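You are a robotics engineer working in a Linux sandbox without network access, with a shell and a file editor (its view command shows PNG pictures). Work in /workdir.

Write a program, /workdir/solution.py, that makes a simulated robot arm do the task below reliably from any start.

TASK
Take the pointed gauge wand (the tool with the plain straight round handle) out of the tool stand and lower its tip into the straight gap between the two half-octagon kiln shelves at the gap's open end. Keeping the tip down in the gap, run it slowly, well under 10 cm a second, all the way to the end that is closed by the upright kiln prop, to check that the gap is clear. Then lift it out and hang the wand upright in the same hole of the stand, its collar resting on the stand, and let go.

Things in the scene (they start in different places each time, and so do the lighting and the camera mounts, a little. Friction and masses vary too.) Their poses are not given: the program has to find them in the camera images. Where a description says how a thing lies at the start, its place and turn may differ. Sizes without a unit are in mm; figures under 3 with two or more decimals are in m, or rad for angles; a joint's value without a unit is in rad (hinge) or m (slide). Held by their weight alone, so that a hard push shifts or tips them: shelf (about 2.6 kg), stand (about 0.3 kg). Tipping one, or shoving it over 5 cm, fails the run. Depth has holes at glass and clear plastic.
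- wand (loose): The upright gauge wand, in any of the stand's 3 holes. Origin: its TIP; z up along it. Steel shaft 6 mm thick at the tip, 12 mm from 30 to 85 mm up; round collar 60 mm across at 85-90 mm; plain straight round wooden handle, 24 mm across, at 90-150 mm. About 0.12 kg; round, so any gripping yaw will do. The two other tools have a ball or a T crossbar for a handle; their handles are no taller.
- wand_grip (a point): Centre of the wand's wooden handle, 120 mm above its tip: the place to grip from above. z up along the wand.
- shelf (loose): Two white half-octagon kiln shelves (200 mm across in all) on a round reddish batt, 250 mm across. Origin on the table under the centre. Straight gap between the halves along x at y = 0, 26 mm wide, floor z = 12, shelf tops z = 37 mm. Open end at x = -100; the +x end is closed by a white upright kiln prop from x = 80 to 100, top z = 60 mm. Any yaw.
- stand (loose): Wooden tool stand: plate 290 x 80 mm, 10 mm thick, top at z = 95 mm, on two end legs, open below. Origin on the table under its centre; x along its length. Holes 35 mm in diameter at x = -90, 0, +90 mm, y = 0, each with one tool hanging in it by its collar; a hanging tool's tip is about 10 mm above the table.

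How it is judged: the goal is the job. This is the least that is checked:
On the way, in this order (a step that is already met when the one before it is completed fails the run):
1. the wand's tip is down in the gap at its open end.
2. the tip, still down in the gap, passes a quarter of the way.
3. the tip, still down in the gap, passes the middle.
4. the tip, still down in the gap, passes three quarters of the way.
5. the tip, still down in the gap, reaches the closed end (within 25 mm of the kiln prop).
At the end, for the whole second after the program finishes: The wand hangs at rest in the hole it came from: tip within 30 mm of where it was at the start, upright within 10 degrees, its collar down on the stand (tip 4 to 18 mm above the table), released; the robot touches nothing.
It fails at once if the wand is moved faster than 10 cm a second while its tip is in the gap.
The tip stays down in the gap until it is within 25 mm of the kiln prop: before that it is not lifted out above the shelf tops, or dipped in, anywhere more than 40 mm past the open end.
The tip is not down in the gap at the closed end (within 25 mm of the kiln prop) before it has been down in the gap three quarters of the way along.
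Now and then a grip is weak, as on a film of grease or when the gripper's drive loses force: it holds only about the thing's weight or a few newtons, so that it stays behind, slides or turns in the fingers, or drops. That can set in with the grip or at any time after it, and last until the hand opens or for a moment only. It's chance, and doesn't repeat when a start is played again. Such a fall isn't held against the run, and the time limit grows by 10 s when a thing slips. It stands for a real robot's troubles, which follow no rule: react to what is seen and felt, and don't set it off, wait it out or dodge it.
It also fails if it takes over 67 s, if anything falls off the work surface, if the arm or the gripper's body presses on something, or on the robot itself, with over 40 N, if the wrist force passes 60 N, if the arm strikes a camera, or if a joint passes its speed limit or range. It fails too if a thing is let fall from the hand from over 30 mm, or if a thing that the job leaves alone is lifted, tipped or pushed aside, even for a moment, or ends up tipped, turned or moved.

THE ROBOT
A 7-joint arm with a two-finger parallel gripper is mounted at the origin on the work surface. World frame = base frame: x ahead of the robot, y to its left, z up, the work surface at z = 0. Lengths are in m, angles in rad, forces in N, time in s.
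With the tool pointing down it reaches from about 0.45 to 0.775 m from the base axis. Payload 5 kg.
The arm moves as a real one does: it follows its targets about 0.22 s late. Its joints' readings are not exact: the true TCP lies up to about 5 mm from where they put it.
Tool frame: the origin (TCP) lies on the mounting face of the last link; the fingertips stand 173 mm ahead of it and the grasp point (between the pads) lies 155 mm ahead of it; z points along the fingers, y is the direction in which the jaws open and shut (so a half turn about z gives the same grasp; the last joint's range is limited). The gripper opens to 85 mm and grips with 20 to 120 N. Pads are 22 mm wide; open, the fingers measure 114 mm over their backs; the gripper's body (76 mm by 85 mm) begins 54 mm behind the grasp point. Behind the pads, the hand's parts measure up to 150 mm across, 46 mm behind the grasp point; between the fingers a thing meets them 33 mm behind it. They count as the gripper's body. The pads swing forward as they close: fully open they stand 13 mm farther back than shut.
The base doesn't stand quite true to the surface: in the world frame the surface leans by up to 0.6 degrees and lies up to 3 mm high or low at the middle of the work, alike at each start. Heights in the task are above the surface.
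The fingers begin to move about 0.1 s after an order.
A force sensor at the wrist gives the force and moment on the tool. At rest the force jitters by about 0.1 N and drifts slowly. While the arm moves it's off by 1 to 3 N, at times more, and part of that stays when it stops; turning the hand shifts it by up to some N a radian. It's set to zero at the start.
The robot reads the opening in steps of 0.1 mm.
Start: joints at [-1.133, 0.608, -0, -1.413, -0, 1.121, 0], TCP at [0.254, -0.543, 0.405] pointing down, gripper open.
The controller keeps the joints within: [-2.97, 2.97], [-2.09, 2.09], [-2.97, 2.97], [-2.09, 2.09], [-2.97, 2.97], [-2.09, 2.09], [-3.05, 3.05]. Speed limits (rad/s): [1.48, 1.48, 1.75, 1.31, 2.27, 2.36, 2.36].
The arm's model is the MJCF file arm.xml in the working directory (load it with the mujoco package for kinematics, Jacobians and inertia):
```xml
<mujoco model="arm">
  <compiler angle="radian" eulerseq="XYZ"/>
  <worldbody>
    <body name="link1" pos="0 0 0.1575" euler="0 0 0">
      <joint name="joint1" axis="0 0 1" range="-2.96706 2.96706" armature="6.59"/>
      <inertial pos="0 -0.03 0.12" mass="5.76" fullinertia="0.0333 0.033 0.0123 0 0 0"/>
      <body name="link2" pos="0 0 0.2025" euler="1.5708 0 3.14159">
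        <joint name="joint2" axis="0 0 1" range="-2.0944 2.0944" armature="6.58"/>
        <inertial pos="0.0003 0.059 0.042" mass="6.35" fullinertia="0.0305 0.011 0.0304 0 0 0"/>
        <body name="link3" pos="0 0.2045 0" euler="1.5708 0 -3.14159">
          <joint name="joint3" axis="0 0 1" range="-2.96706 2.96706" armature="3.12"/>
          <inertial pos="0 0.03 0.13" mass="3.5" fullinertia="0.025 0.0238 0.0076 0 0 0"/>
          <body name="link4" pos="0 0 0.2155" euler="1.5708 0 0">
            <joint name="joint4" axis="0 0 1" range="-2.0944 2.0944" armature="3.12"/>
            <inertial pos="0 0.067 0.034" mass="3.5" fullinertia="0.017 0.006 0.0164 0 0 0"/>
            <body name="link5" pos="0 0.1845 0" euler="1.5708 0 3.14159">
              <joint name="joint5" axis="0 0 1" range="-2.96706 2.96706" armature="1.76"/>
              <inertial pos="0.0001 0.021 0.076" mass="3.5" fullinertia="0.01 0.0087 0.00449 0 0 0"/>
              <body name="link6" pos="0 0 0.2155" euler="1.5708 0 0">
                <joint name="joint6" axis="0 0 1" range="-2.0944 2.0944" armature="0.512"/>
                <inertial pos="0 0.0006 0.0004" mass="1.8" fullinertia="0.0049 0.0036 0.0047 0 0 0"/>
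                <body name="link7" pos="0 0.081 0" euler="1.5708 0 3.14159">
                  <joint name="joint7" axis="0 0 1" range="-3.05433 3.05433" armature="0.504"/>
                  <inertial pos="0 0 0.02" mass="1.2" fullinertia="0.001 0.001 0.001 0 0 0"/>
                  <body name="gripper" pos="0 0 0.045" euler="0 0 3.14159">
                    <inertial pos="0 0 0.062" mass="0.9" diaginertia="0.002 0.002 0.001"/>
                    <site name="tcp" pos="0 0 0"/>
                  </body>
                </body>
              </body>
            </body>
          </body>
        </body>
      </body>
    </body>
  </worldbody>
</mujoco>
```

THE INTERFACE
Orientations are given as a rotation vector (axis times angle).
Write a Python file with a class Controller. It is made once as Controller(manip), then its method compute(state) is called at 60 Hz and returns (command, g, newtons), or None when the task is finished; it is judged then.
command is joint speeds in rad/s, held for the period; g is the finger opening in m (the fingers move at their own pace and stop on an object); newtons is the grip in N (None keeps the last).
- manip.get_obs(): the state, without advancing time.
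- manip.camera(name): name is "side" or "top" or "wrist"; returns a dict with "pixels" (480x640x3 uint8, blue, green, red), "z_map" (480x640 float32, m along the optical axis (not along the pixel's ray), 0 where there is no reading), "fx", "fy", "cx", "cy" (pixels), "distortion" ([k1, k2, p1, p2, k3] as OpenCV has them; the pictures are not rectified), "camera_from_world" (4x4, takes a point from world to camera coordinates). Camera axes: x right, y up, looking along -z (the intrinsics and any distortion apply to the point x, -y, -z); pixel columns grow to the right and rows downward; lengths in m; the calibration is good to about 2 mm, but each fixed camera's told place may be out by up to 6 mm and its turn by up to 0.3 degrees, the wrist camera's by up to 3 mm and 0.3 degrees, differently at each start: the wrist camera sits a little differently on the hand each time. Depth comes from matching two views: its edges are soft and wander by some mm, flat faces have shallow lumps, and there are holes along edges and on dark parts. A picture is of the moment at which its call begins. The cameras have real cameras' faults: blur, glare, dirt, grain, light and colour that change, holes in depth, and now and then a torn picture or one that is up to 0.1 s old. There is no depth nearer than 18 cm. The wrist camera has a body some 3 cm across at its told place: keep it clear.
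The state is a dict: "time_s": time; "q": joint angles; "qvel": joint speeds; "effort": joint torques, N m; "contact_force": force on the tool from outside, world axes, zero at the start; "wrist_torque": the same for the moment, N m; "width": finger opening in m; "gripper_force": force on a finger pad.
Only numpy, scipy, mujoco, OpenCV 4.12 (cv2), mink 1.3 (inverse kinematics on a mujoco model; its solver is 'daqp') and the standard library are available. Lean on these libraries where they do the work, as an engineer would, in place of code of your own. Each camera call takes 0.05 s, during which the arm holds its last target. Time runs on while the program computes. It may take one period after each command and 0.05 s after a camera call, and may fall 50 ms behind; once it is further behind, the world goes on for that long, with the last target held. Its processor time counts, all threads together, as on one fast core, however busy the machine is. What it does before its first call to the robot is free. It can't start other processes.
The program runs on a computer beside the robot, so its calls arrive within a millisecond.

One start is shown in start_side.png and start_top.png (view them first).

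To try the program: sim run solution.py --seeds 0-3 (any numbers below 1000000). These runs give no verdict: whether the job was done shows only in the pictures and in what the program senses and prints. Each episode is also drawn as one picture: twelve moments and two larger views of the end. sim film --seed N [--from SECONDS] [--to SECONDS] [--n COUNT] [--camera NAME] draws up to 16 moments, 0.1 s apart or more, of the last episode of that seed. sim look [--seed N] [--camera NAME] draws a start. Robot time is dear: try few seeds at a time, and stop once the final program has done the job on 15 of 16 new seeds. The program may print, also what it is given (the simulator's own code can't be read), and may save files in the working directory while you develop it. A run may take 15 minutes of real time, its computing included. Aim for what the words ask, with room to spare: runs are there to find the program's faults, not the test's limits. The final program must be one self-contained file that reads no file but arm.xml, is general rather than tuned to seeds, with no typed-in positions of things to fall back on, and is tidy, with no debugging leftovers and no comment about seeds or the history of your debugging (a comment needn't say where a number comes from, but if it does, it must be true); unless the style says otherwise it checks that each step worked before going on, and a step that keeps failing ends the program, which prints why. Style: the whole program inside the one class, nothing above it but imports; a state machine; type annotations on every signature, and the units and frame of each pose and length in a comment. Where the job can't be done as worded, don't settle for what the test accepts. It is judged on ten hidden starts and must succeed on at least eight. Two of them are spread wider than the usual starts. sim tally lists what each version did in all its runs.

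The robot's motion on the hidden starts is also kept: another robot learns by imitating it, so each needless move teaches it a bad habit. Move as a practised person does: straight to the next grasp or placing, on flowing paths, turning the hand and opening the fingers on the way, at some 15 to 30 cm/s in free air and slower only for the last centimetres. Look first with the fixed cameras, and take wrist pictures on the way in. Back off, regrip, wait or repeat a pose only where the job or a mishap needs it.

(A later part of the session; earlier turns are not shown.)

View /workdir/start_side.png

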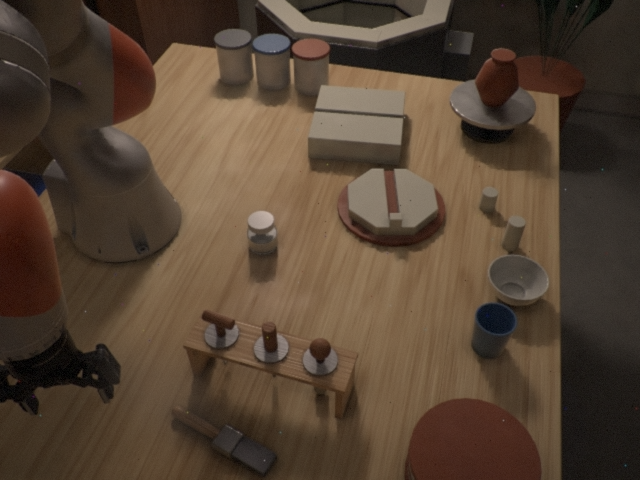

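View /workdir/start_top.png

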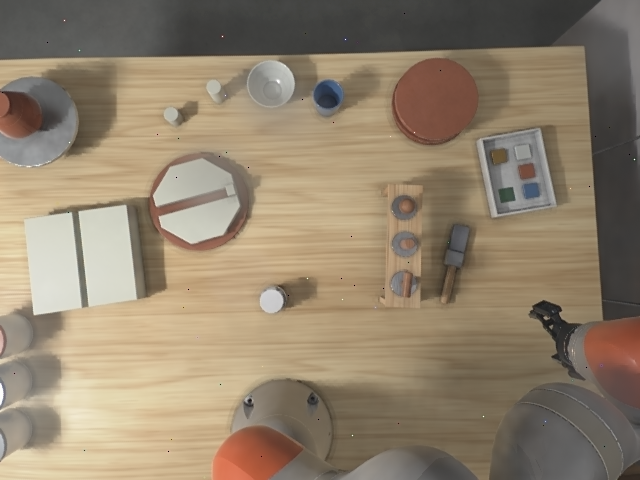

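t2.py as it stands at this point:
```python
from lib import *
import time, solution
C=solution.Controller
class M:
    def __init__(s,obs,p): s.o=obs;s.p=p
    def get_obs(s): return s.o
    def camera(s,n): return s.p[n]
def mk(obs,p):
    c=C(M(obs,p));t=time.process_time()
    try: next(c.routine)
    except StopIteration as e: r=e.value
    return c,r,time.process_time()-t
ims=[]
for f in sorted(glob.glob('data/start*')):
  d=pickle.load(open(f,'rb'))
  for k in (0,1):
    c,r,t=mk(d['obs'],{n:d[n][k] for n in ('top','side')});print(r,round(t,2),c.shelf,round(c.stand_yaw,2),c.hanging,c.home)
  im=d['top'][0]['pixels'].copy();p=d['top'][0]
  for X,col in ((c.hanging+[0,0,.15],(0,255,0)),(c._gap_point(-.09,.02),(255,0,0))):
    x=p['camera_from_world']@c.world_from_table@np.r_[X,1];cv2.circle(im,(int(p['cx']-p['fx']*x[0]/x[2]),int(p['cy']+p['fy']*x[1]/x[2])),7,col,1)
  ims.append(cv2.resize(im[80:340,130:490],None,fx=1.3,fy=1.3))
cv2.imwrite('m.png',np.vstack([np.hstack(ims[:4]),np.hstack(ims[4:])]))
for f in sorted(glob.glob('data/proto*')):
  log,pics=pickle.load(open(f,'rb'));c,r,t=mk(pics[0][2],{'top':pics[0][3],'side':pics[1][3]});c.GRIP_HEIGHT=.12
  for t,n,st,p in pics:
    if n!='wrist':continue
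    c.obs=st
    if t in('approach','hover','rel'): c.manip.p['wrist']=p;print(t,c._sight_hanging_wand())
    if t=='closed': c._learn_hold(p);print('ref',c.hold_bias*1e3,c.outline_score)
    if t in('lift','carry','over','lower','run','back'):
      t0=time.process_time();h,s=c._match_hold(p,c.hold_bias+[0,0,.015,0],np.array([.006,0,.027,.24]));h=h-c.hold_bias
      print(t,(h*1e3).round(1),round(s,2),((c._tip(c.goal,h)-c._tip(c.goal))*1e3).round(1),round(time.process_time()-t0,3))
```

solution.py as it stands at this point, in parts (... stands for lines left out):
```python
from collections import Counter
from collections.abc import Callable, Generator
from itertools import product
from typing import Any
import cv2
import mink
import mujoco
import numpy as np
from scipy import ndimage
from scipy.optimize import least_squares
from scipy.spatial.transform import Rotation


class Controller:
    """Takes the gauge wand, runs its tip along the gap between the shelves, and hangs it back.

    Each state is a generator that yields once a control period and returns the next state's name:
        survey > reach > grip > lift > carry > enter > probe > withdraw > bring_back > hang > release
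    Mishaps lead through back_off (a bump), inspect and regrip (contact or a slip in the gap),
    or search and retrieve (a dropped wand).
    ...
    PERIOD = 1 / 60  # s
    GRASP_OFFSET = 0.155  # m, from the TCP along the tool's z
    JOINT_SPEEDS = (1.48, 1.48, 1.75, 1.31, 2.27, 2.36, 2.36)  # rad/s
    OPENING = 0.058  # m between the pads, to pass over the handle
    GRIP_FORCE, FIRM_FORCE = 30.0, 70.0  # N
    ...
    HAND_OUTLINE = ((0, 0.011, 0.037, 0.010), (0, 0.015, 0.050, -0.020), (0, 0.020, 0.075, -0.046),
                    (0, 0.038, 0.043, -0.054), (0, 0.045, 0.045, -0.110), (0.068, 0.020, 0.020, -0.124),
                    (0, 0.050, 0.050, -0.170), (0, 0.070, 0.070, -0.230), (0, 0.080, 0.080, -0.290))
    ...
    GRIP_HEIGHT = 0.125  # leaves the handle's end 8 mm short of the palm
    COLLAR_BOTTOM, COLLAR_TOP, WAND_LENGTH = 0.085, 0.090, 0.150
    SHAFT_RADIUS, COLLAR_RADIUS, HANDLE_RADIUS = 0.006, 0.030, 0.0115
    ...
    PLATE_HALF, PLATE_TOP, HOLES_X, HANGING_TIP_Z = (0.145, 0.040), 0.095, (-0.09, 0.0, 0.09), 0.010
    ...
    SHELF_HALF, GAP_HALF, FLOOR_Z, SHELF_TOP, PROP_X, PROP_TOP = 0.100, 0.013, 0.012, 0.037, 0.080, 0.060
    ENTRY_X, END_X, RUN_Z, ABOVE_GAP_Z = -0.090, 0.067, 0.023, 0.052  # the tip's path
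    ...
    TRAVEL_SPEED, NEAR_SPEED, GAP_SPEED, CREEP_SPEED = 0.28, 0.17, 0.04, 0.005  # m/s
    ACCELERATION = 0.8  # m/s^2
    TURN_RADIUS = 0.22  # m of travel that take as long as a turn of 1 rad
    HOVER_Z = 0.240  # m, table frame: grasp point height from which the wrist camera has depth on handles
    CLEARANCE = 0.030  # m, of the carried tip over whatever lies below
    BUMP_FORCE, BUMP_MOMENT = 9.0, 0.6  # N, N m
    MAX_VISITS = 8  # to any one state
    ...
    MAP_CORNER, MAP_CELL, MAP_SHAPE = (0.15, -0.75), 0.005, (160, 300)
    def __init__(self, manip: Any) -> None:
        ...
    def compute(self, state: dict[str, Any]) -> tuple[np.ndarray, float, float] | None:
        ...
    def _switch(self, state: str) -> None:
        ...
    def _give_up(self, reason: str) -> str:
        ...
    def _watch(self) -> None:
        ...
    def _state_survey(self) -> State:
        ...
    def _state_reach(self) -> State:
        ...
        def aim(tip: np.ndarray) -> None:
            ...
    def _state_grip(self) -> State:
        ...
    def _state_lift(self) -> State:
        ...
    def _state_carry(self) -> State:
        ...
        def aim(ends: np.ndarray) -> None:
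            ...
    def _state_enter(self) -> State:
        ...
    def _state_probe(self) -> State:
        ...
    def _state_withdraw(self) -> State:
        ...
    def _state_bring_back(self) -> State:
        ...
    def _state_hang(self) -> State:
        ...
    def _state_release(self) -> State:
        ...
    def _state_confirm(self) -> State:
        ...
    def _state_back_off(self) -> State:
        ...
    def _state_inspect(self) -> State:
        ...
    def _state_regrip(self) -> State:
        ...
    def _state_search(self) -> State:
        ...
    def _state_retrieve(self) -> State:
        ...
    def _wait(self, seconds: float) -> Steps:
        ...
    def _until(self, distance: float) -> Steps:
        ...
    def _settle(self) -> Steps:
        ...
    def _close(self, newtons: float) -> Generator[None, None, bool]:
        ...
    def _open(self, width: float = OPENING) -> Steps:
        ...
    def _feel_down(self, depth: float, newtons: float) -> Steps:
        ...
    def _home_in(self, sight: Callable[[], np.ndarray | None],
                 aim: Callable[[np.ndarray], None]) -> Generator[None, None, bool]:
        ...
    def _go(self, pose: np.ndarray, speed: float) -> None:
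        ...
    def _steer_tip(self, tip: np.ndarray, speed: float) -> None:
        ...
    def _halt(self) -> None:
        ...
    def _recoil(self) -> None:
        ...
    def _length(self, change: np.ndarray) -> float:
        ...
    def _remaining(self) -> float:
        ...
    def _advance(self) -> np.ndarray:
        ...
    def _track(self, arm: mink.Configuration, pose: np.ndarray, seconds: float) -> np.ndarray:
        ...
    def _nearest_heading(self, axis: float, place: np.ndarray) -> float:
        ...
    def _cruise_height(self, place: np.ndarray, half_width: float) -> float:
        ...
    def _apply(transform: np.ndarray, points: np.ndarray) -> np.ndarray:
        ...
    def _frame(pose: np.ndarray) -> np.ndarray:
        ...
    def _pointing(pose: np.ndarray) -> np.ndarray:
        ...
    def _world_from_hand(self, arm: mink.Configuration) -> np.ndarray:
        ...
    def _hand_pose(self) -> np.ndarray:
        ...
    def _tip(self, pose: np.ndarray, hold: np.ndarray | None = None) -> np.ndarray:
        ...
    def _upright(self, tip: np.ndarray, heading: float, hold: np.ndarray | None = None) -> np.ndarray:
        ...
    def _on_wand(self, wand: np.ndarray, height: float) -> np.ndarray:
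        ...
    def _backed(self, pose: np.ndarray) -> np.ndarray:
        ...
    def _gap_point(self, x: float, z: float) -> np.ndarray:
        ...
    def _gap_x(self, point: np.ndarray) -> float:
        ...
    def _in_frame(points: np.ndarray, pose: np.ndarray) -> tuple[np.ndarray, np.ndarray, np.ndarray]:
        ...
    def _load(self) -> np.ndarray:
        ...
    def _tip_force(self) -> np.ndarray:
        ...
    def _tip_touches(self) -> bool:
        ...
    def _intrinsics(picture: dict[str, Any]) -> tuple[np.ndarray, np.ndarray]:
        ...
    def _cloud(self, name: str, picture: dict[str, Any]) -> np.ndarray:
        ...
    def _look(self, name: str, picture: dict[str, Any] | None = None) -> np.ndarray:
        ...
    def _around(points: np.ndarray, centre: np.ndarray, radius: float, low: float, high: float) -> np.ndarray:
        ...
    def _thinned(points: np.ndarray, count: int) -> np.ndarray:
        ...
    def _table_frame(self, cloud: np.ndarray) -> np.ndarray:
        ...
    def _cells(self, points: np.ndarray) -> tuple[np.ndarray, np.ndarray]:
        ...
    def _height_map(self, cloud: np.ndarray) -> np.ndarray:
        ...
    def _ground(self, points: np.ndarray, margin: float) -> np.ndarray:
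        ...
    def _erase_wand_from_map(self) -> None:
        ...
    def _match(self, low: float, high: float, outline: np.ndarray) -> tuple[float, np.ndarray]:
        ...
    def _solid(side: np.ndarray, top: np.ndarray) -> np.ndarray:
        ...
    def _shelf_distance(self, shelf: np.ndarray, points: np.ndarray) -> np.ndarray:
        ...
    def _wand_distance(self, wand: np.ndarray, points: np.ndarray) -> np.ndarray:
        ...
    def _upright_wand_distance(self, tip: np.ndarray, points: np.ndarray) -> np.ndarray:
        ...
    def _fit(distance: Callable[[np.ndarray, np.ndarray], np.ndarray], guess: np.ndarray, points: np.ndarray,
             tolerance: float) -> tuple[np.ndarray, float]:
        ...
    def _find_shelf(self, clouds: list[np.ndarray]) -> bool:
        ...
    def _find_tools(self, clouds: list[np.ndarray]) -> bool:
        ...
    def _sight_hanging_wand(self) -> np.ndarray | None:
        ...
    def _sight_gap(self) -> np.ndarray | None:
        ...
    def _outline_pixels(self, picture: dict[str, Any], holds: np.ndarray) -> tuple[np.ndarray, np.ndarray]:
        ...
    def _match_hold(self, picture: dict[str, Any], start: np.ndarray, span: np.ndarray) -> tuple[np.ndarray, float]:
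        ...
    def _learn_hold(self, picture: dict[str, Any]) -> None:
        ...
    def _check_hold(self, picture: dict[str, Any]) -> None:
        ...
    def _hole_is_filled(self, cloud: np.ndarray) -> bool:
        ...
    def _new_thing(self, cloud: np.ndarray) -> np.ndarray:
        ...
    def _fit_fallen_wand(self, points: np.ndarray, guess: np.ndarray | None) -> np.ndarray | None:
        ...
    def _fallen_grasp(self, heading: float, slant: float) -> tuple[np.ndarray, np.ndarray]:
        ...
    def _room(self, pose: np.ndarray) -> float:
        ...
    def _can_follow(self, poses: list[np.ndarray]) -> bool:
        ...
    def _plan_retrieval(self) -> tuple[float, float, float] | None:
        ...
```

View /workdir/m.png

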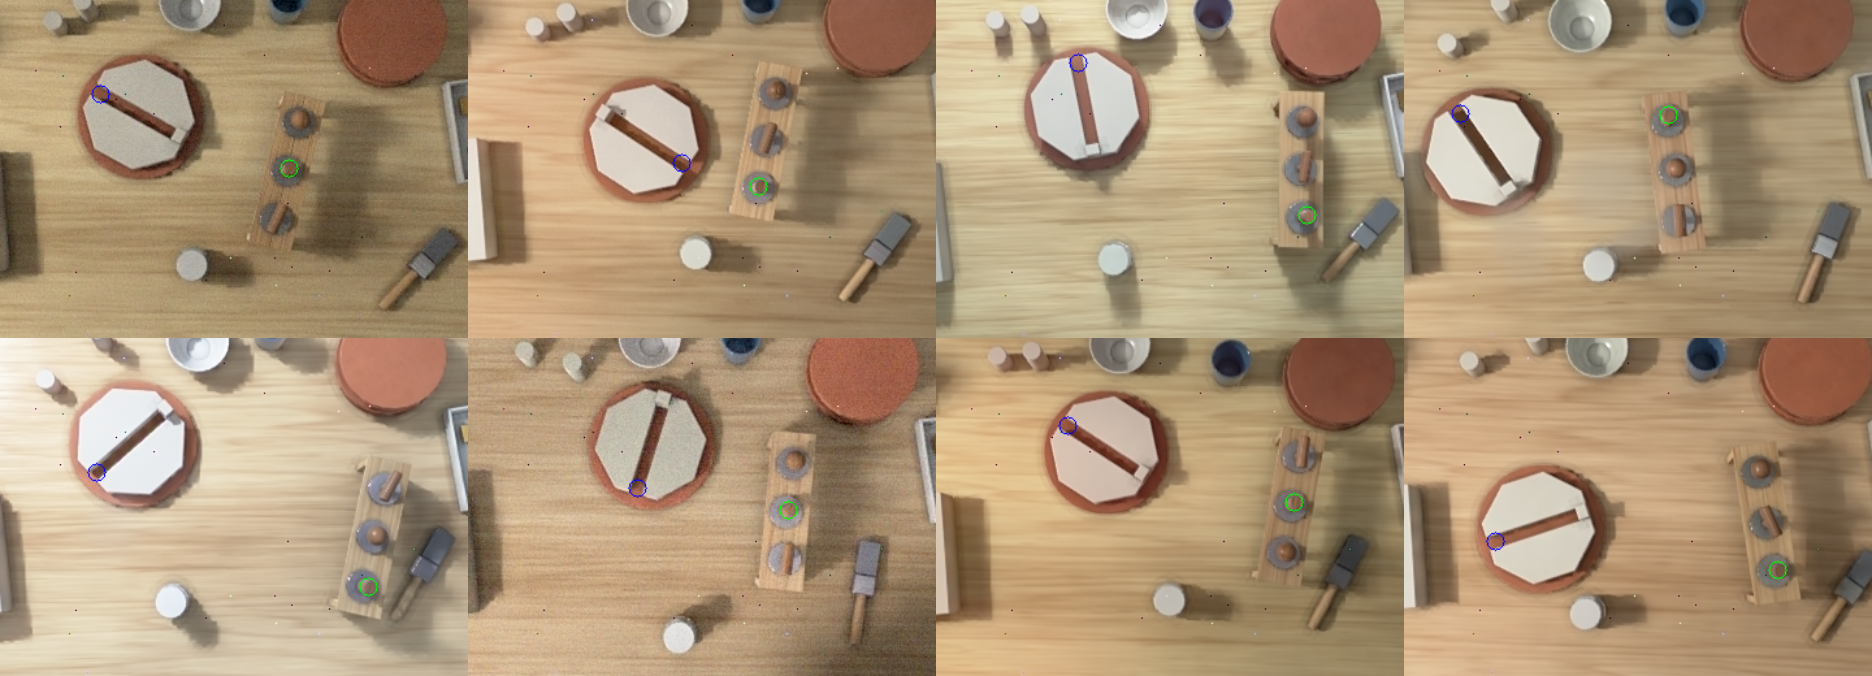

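```bash
cd /workdir; cat > t3.py <<'E'
exec(open('t2.py').read().split('ims=[]')[0])
rows=[]
for f in sorted(glob.glob('data/proto*')):
  log,pics=pickle.load(open(f,'rb'));c,r,t=mk(pics[0][2],{'top':pics[0][3],'side':pics[1][3]});c.GRIP_HEIGHT=.12;r=[]
  W=[p for p in pics if p[1]=='wrist'];W=[p for p in W if p[0]=='closed']+[p for p in W if p[0]=='over']+[p for p in W if p[0]=='run'][2:3]
  for t,n,st,p in W:
    c.obs=st
    if t=='closed': c._learn_hold(p)
    a=cv2.resize((np.sqrt(p['pixels'][220:440,220:420]/255)*255).astype(np.uint8),None,fx=2.5,fy=2.5,interpolation=cv2.INTER_CUBIC)
    for h,col in ((np.zeros(4),(0,0,255)),(c.hold_bias,(0,255,0))):
      for u in c._outline_pixels(p,h[None])[0][0]: cv2.circle(a,(int((u[0]-219.5)*2.5),int((u[1]-219.5)*2.5)),2,col,-1)
    r.append(a)
  rows.append(np.vstack(r))
cv2.imwrite('m.png',np.hstack(rows))
E
python t3.py
```

View /workdir/m.png

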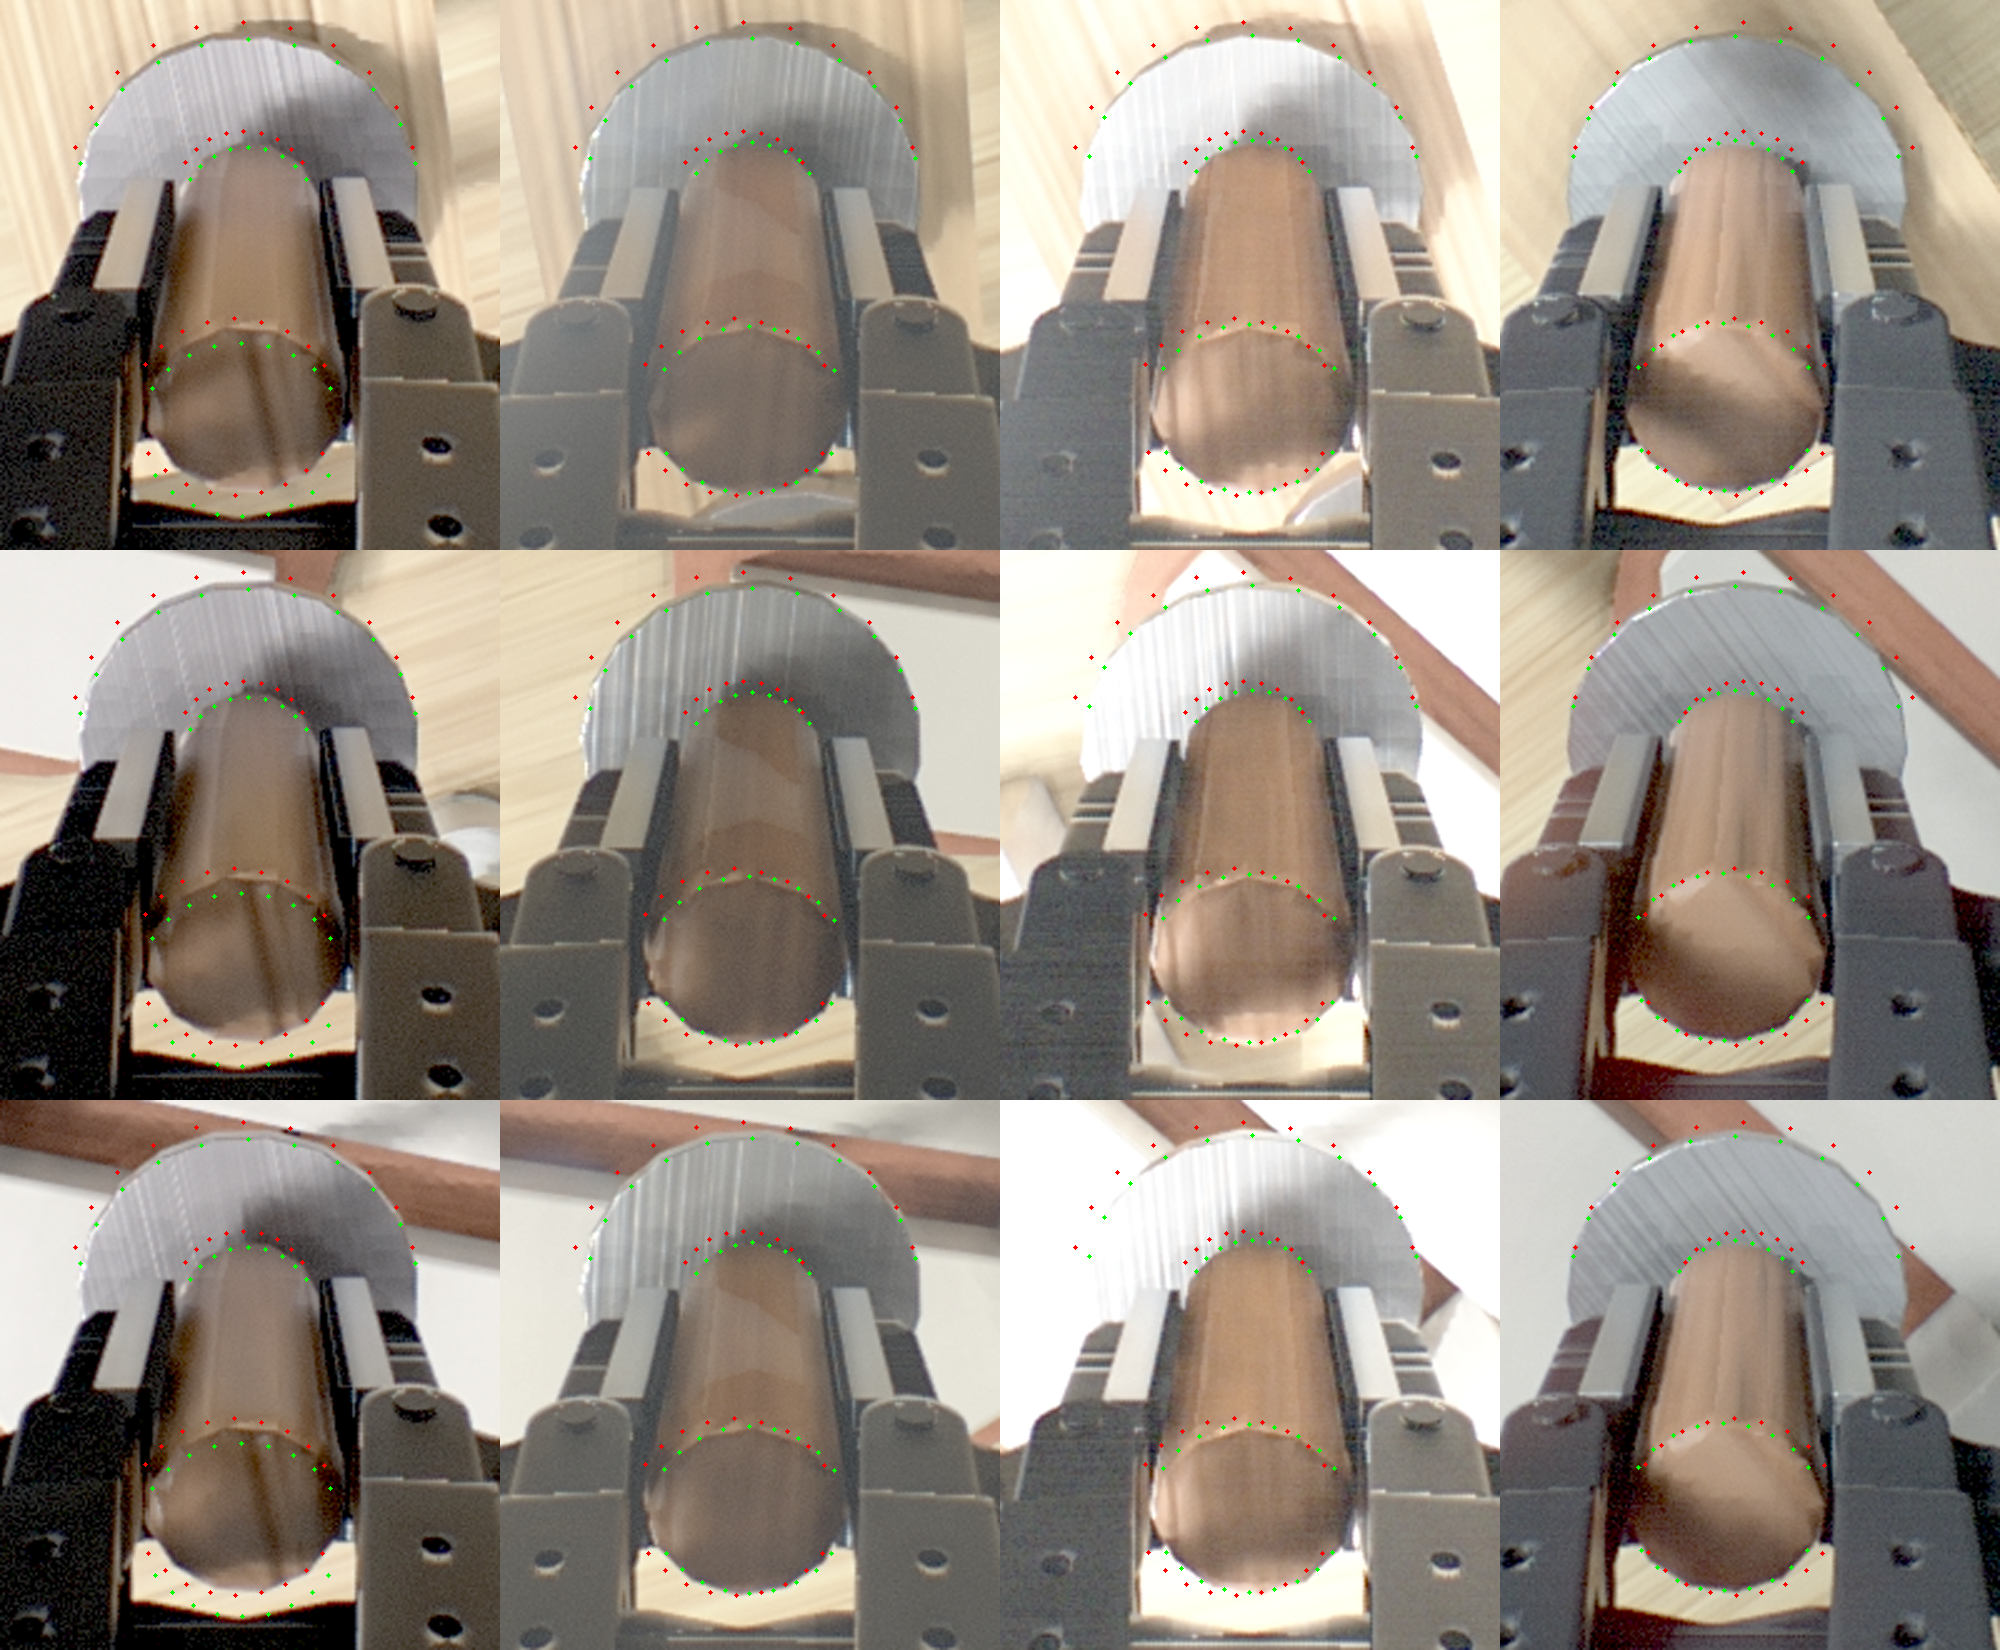

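```bash
cd /workdir; cat > mk.sh <<'E'
#!/bin/bash
# usage: mk.sh tail.py out.py  (development wrapper around solution.py)
( sed 's/^class Controller:/class Base:/' solution.py; cat $1 ) > $2
E
chmod +x mk.sh; cat > tail_hold.py <<'E'

import pickle,time
class Controller(Base):
    def _state_grip(s):
        out=[];h=s.goal[3];rng=np.random.default_rng(int(abs(s.hole[0])*1e5))
        for k in range(7):
            hold=np.zeros(4) if k==0 else np.array([rng.uniform(-.003,.003)*(k%2),0,[0,.004,-.005,.010,.016,.024,.032][k],rng.uniform(-.15,.15)*(k%3!=1)])
            s._go(s._upright(s.hole,h,hold),.1); yield from s._settle()
            ok=yield from s._close(30.); s.holding=False
            out.append((hold,'seat',s.manip.get_obs(),s.manip.camera('wrist')))
            for dz,dh in ((.03,0),(.07,.9 if k%2 else -.9)):
                s._go(s._upright(s.hole+[0,0,dz],h+dh,hold),.2); yield from s._settle()
                out.append((hold,'up',s.manip.get_obs(),s.manip.camera('wrist')))
            s._go(s._upright(s.hole+[0,0,.0005],h,hold),.2); yield from s._settle(); yield from s._open(); yield from s._wait(.1)
        pickle.dump((s.world_from_table,out),open(f'data/hold_{time.time():.2f}.pkl','wb'))
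        return 'end'
E
./mk.sh tail_hold.py dev_hold.py; sim run dev_hold.py --seeds 4-6
```

```text
seed 4: ran (41.41 s, 0.16 s of it while the program computed)
  peaks (forces smoothed over 0.04 s; joint_speed as a share of its limit): {'wrist_N': 4.03, 'joint_speed': 0.4}
seed 5: ran (40.95 s, 0.17 s of it while the program computed)
  peaks (forces smoothed over 0.04 s; joint_speed as a share of its limit): {'wrist_N': 6.31, 'joint_speed': 0.39}
seed 6: ran (41.5 s, 0.2 s of it while the program computed)
  peaks (forces smoothed over 0.04 s; joint_speed as a share of its limit): {'wrist_N': 4.37, 'joint_speed': 0.46}
seed 4 drawn, picture: /workdir/pics/film_15_4.png
seed 5 drawn, picture: /workdir/pics/film_15_5.png
seed 6 drawn, picture: /workdir/pics/film_15_6.png
3 run
```

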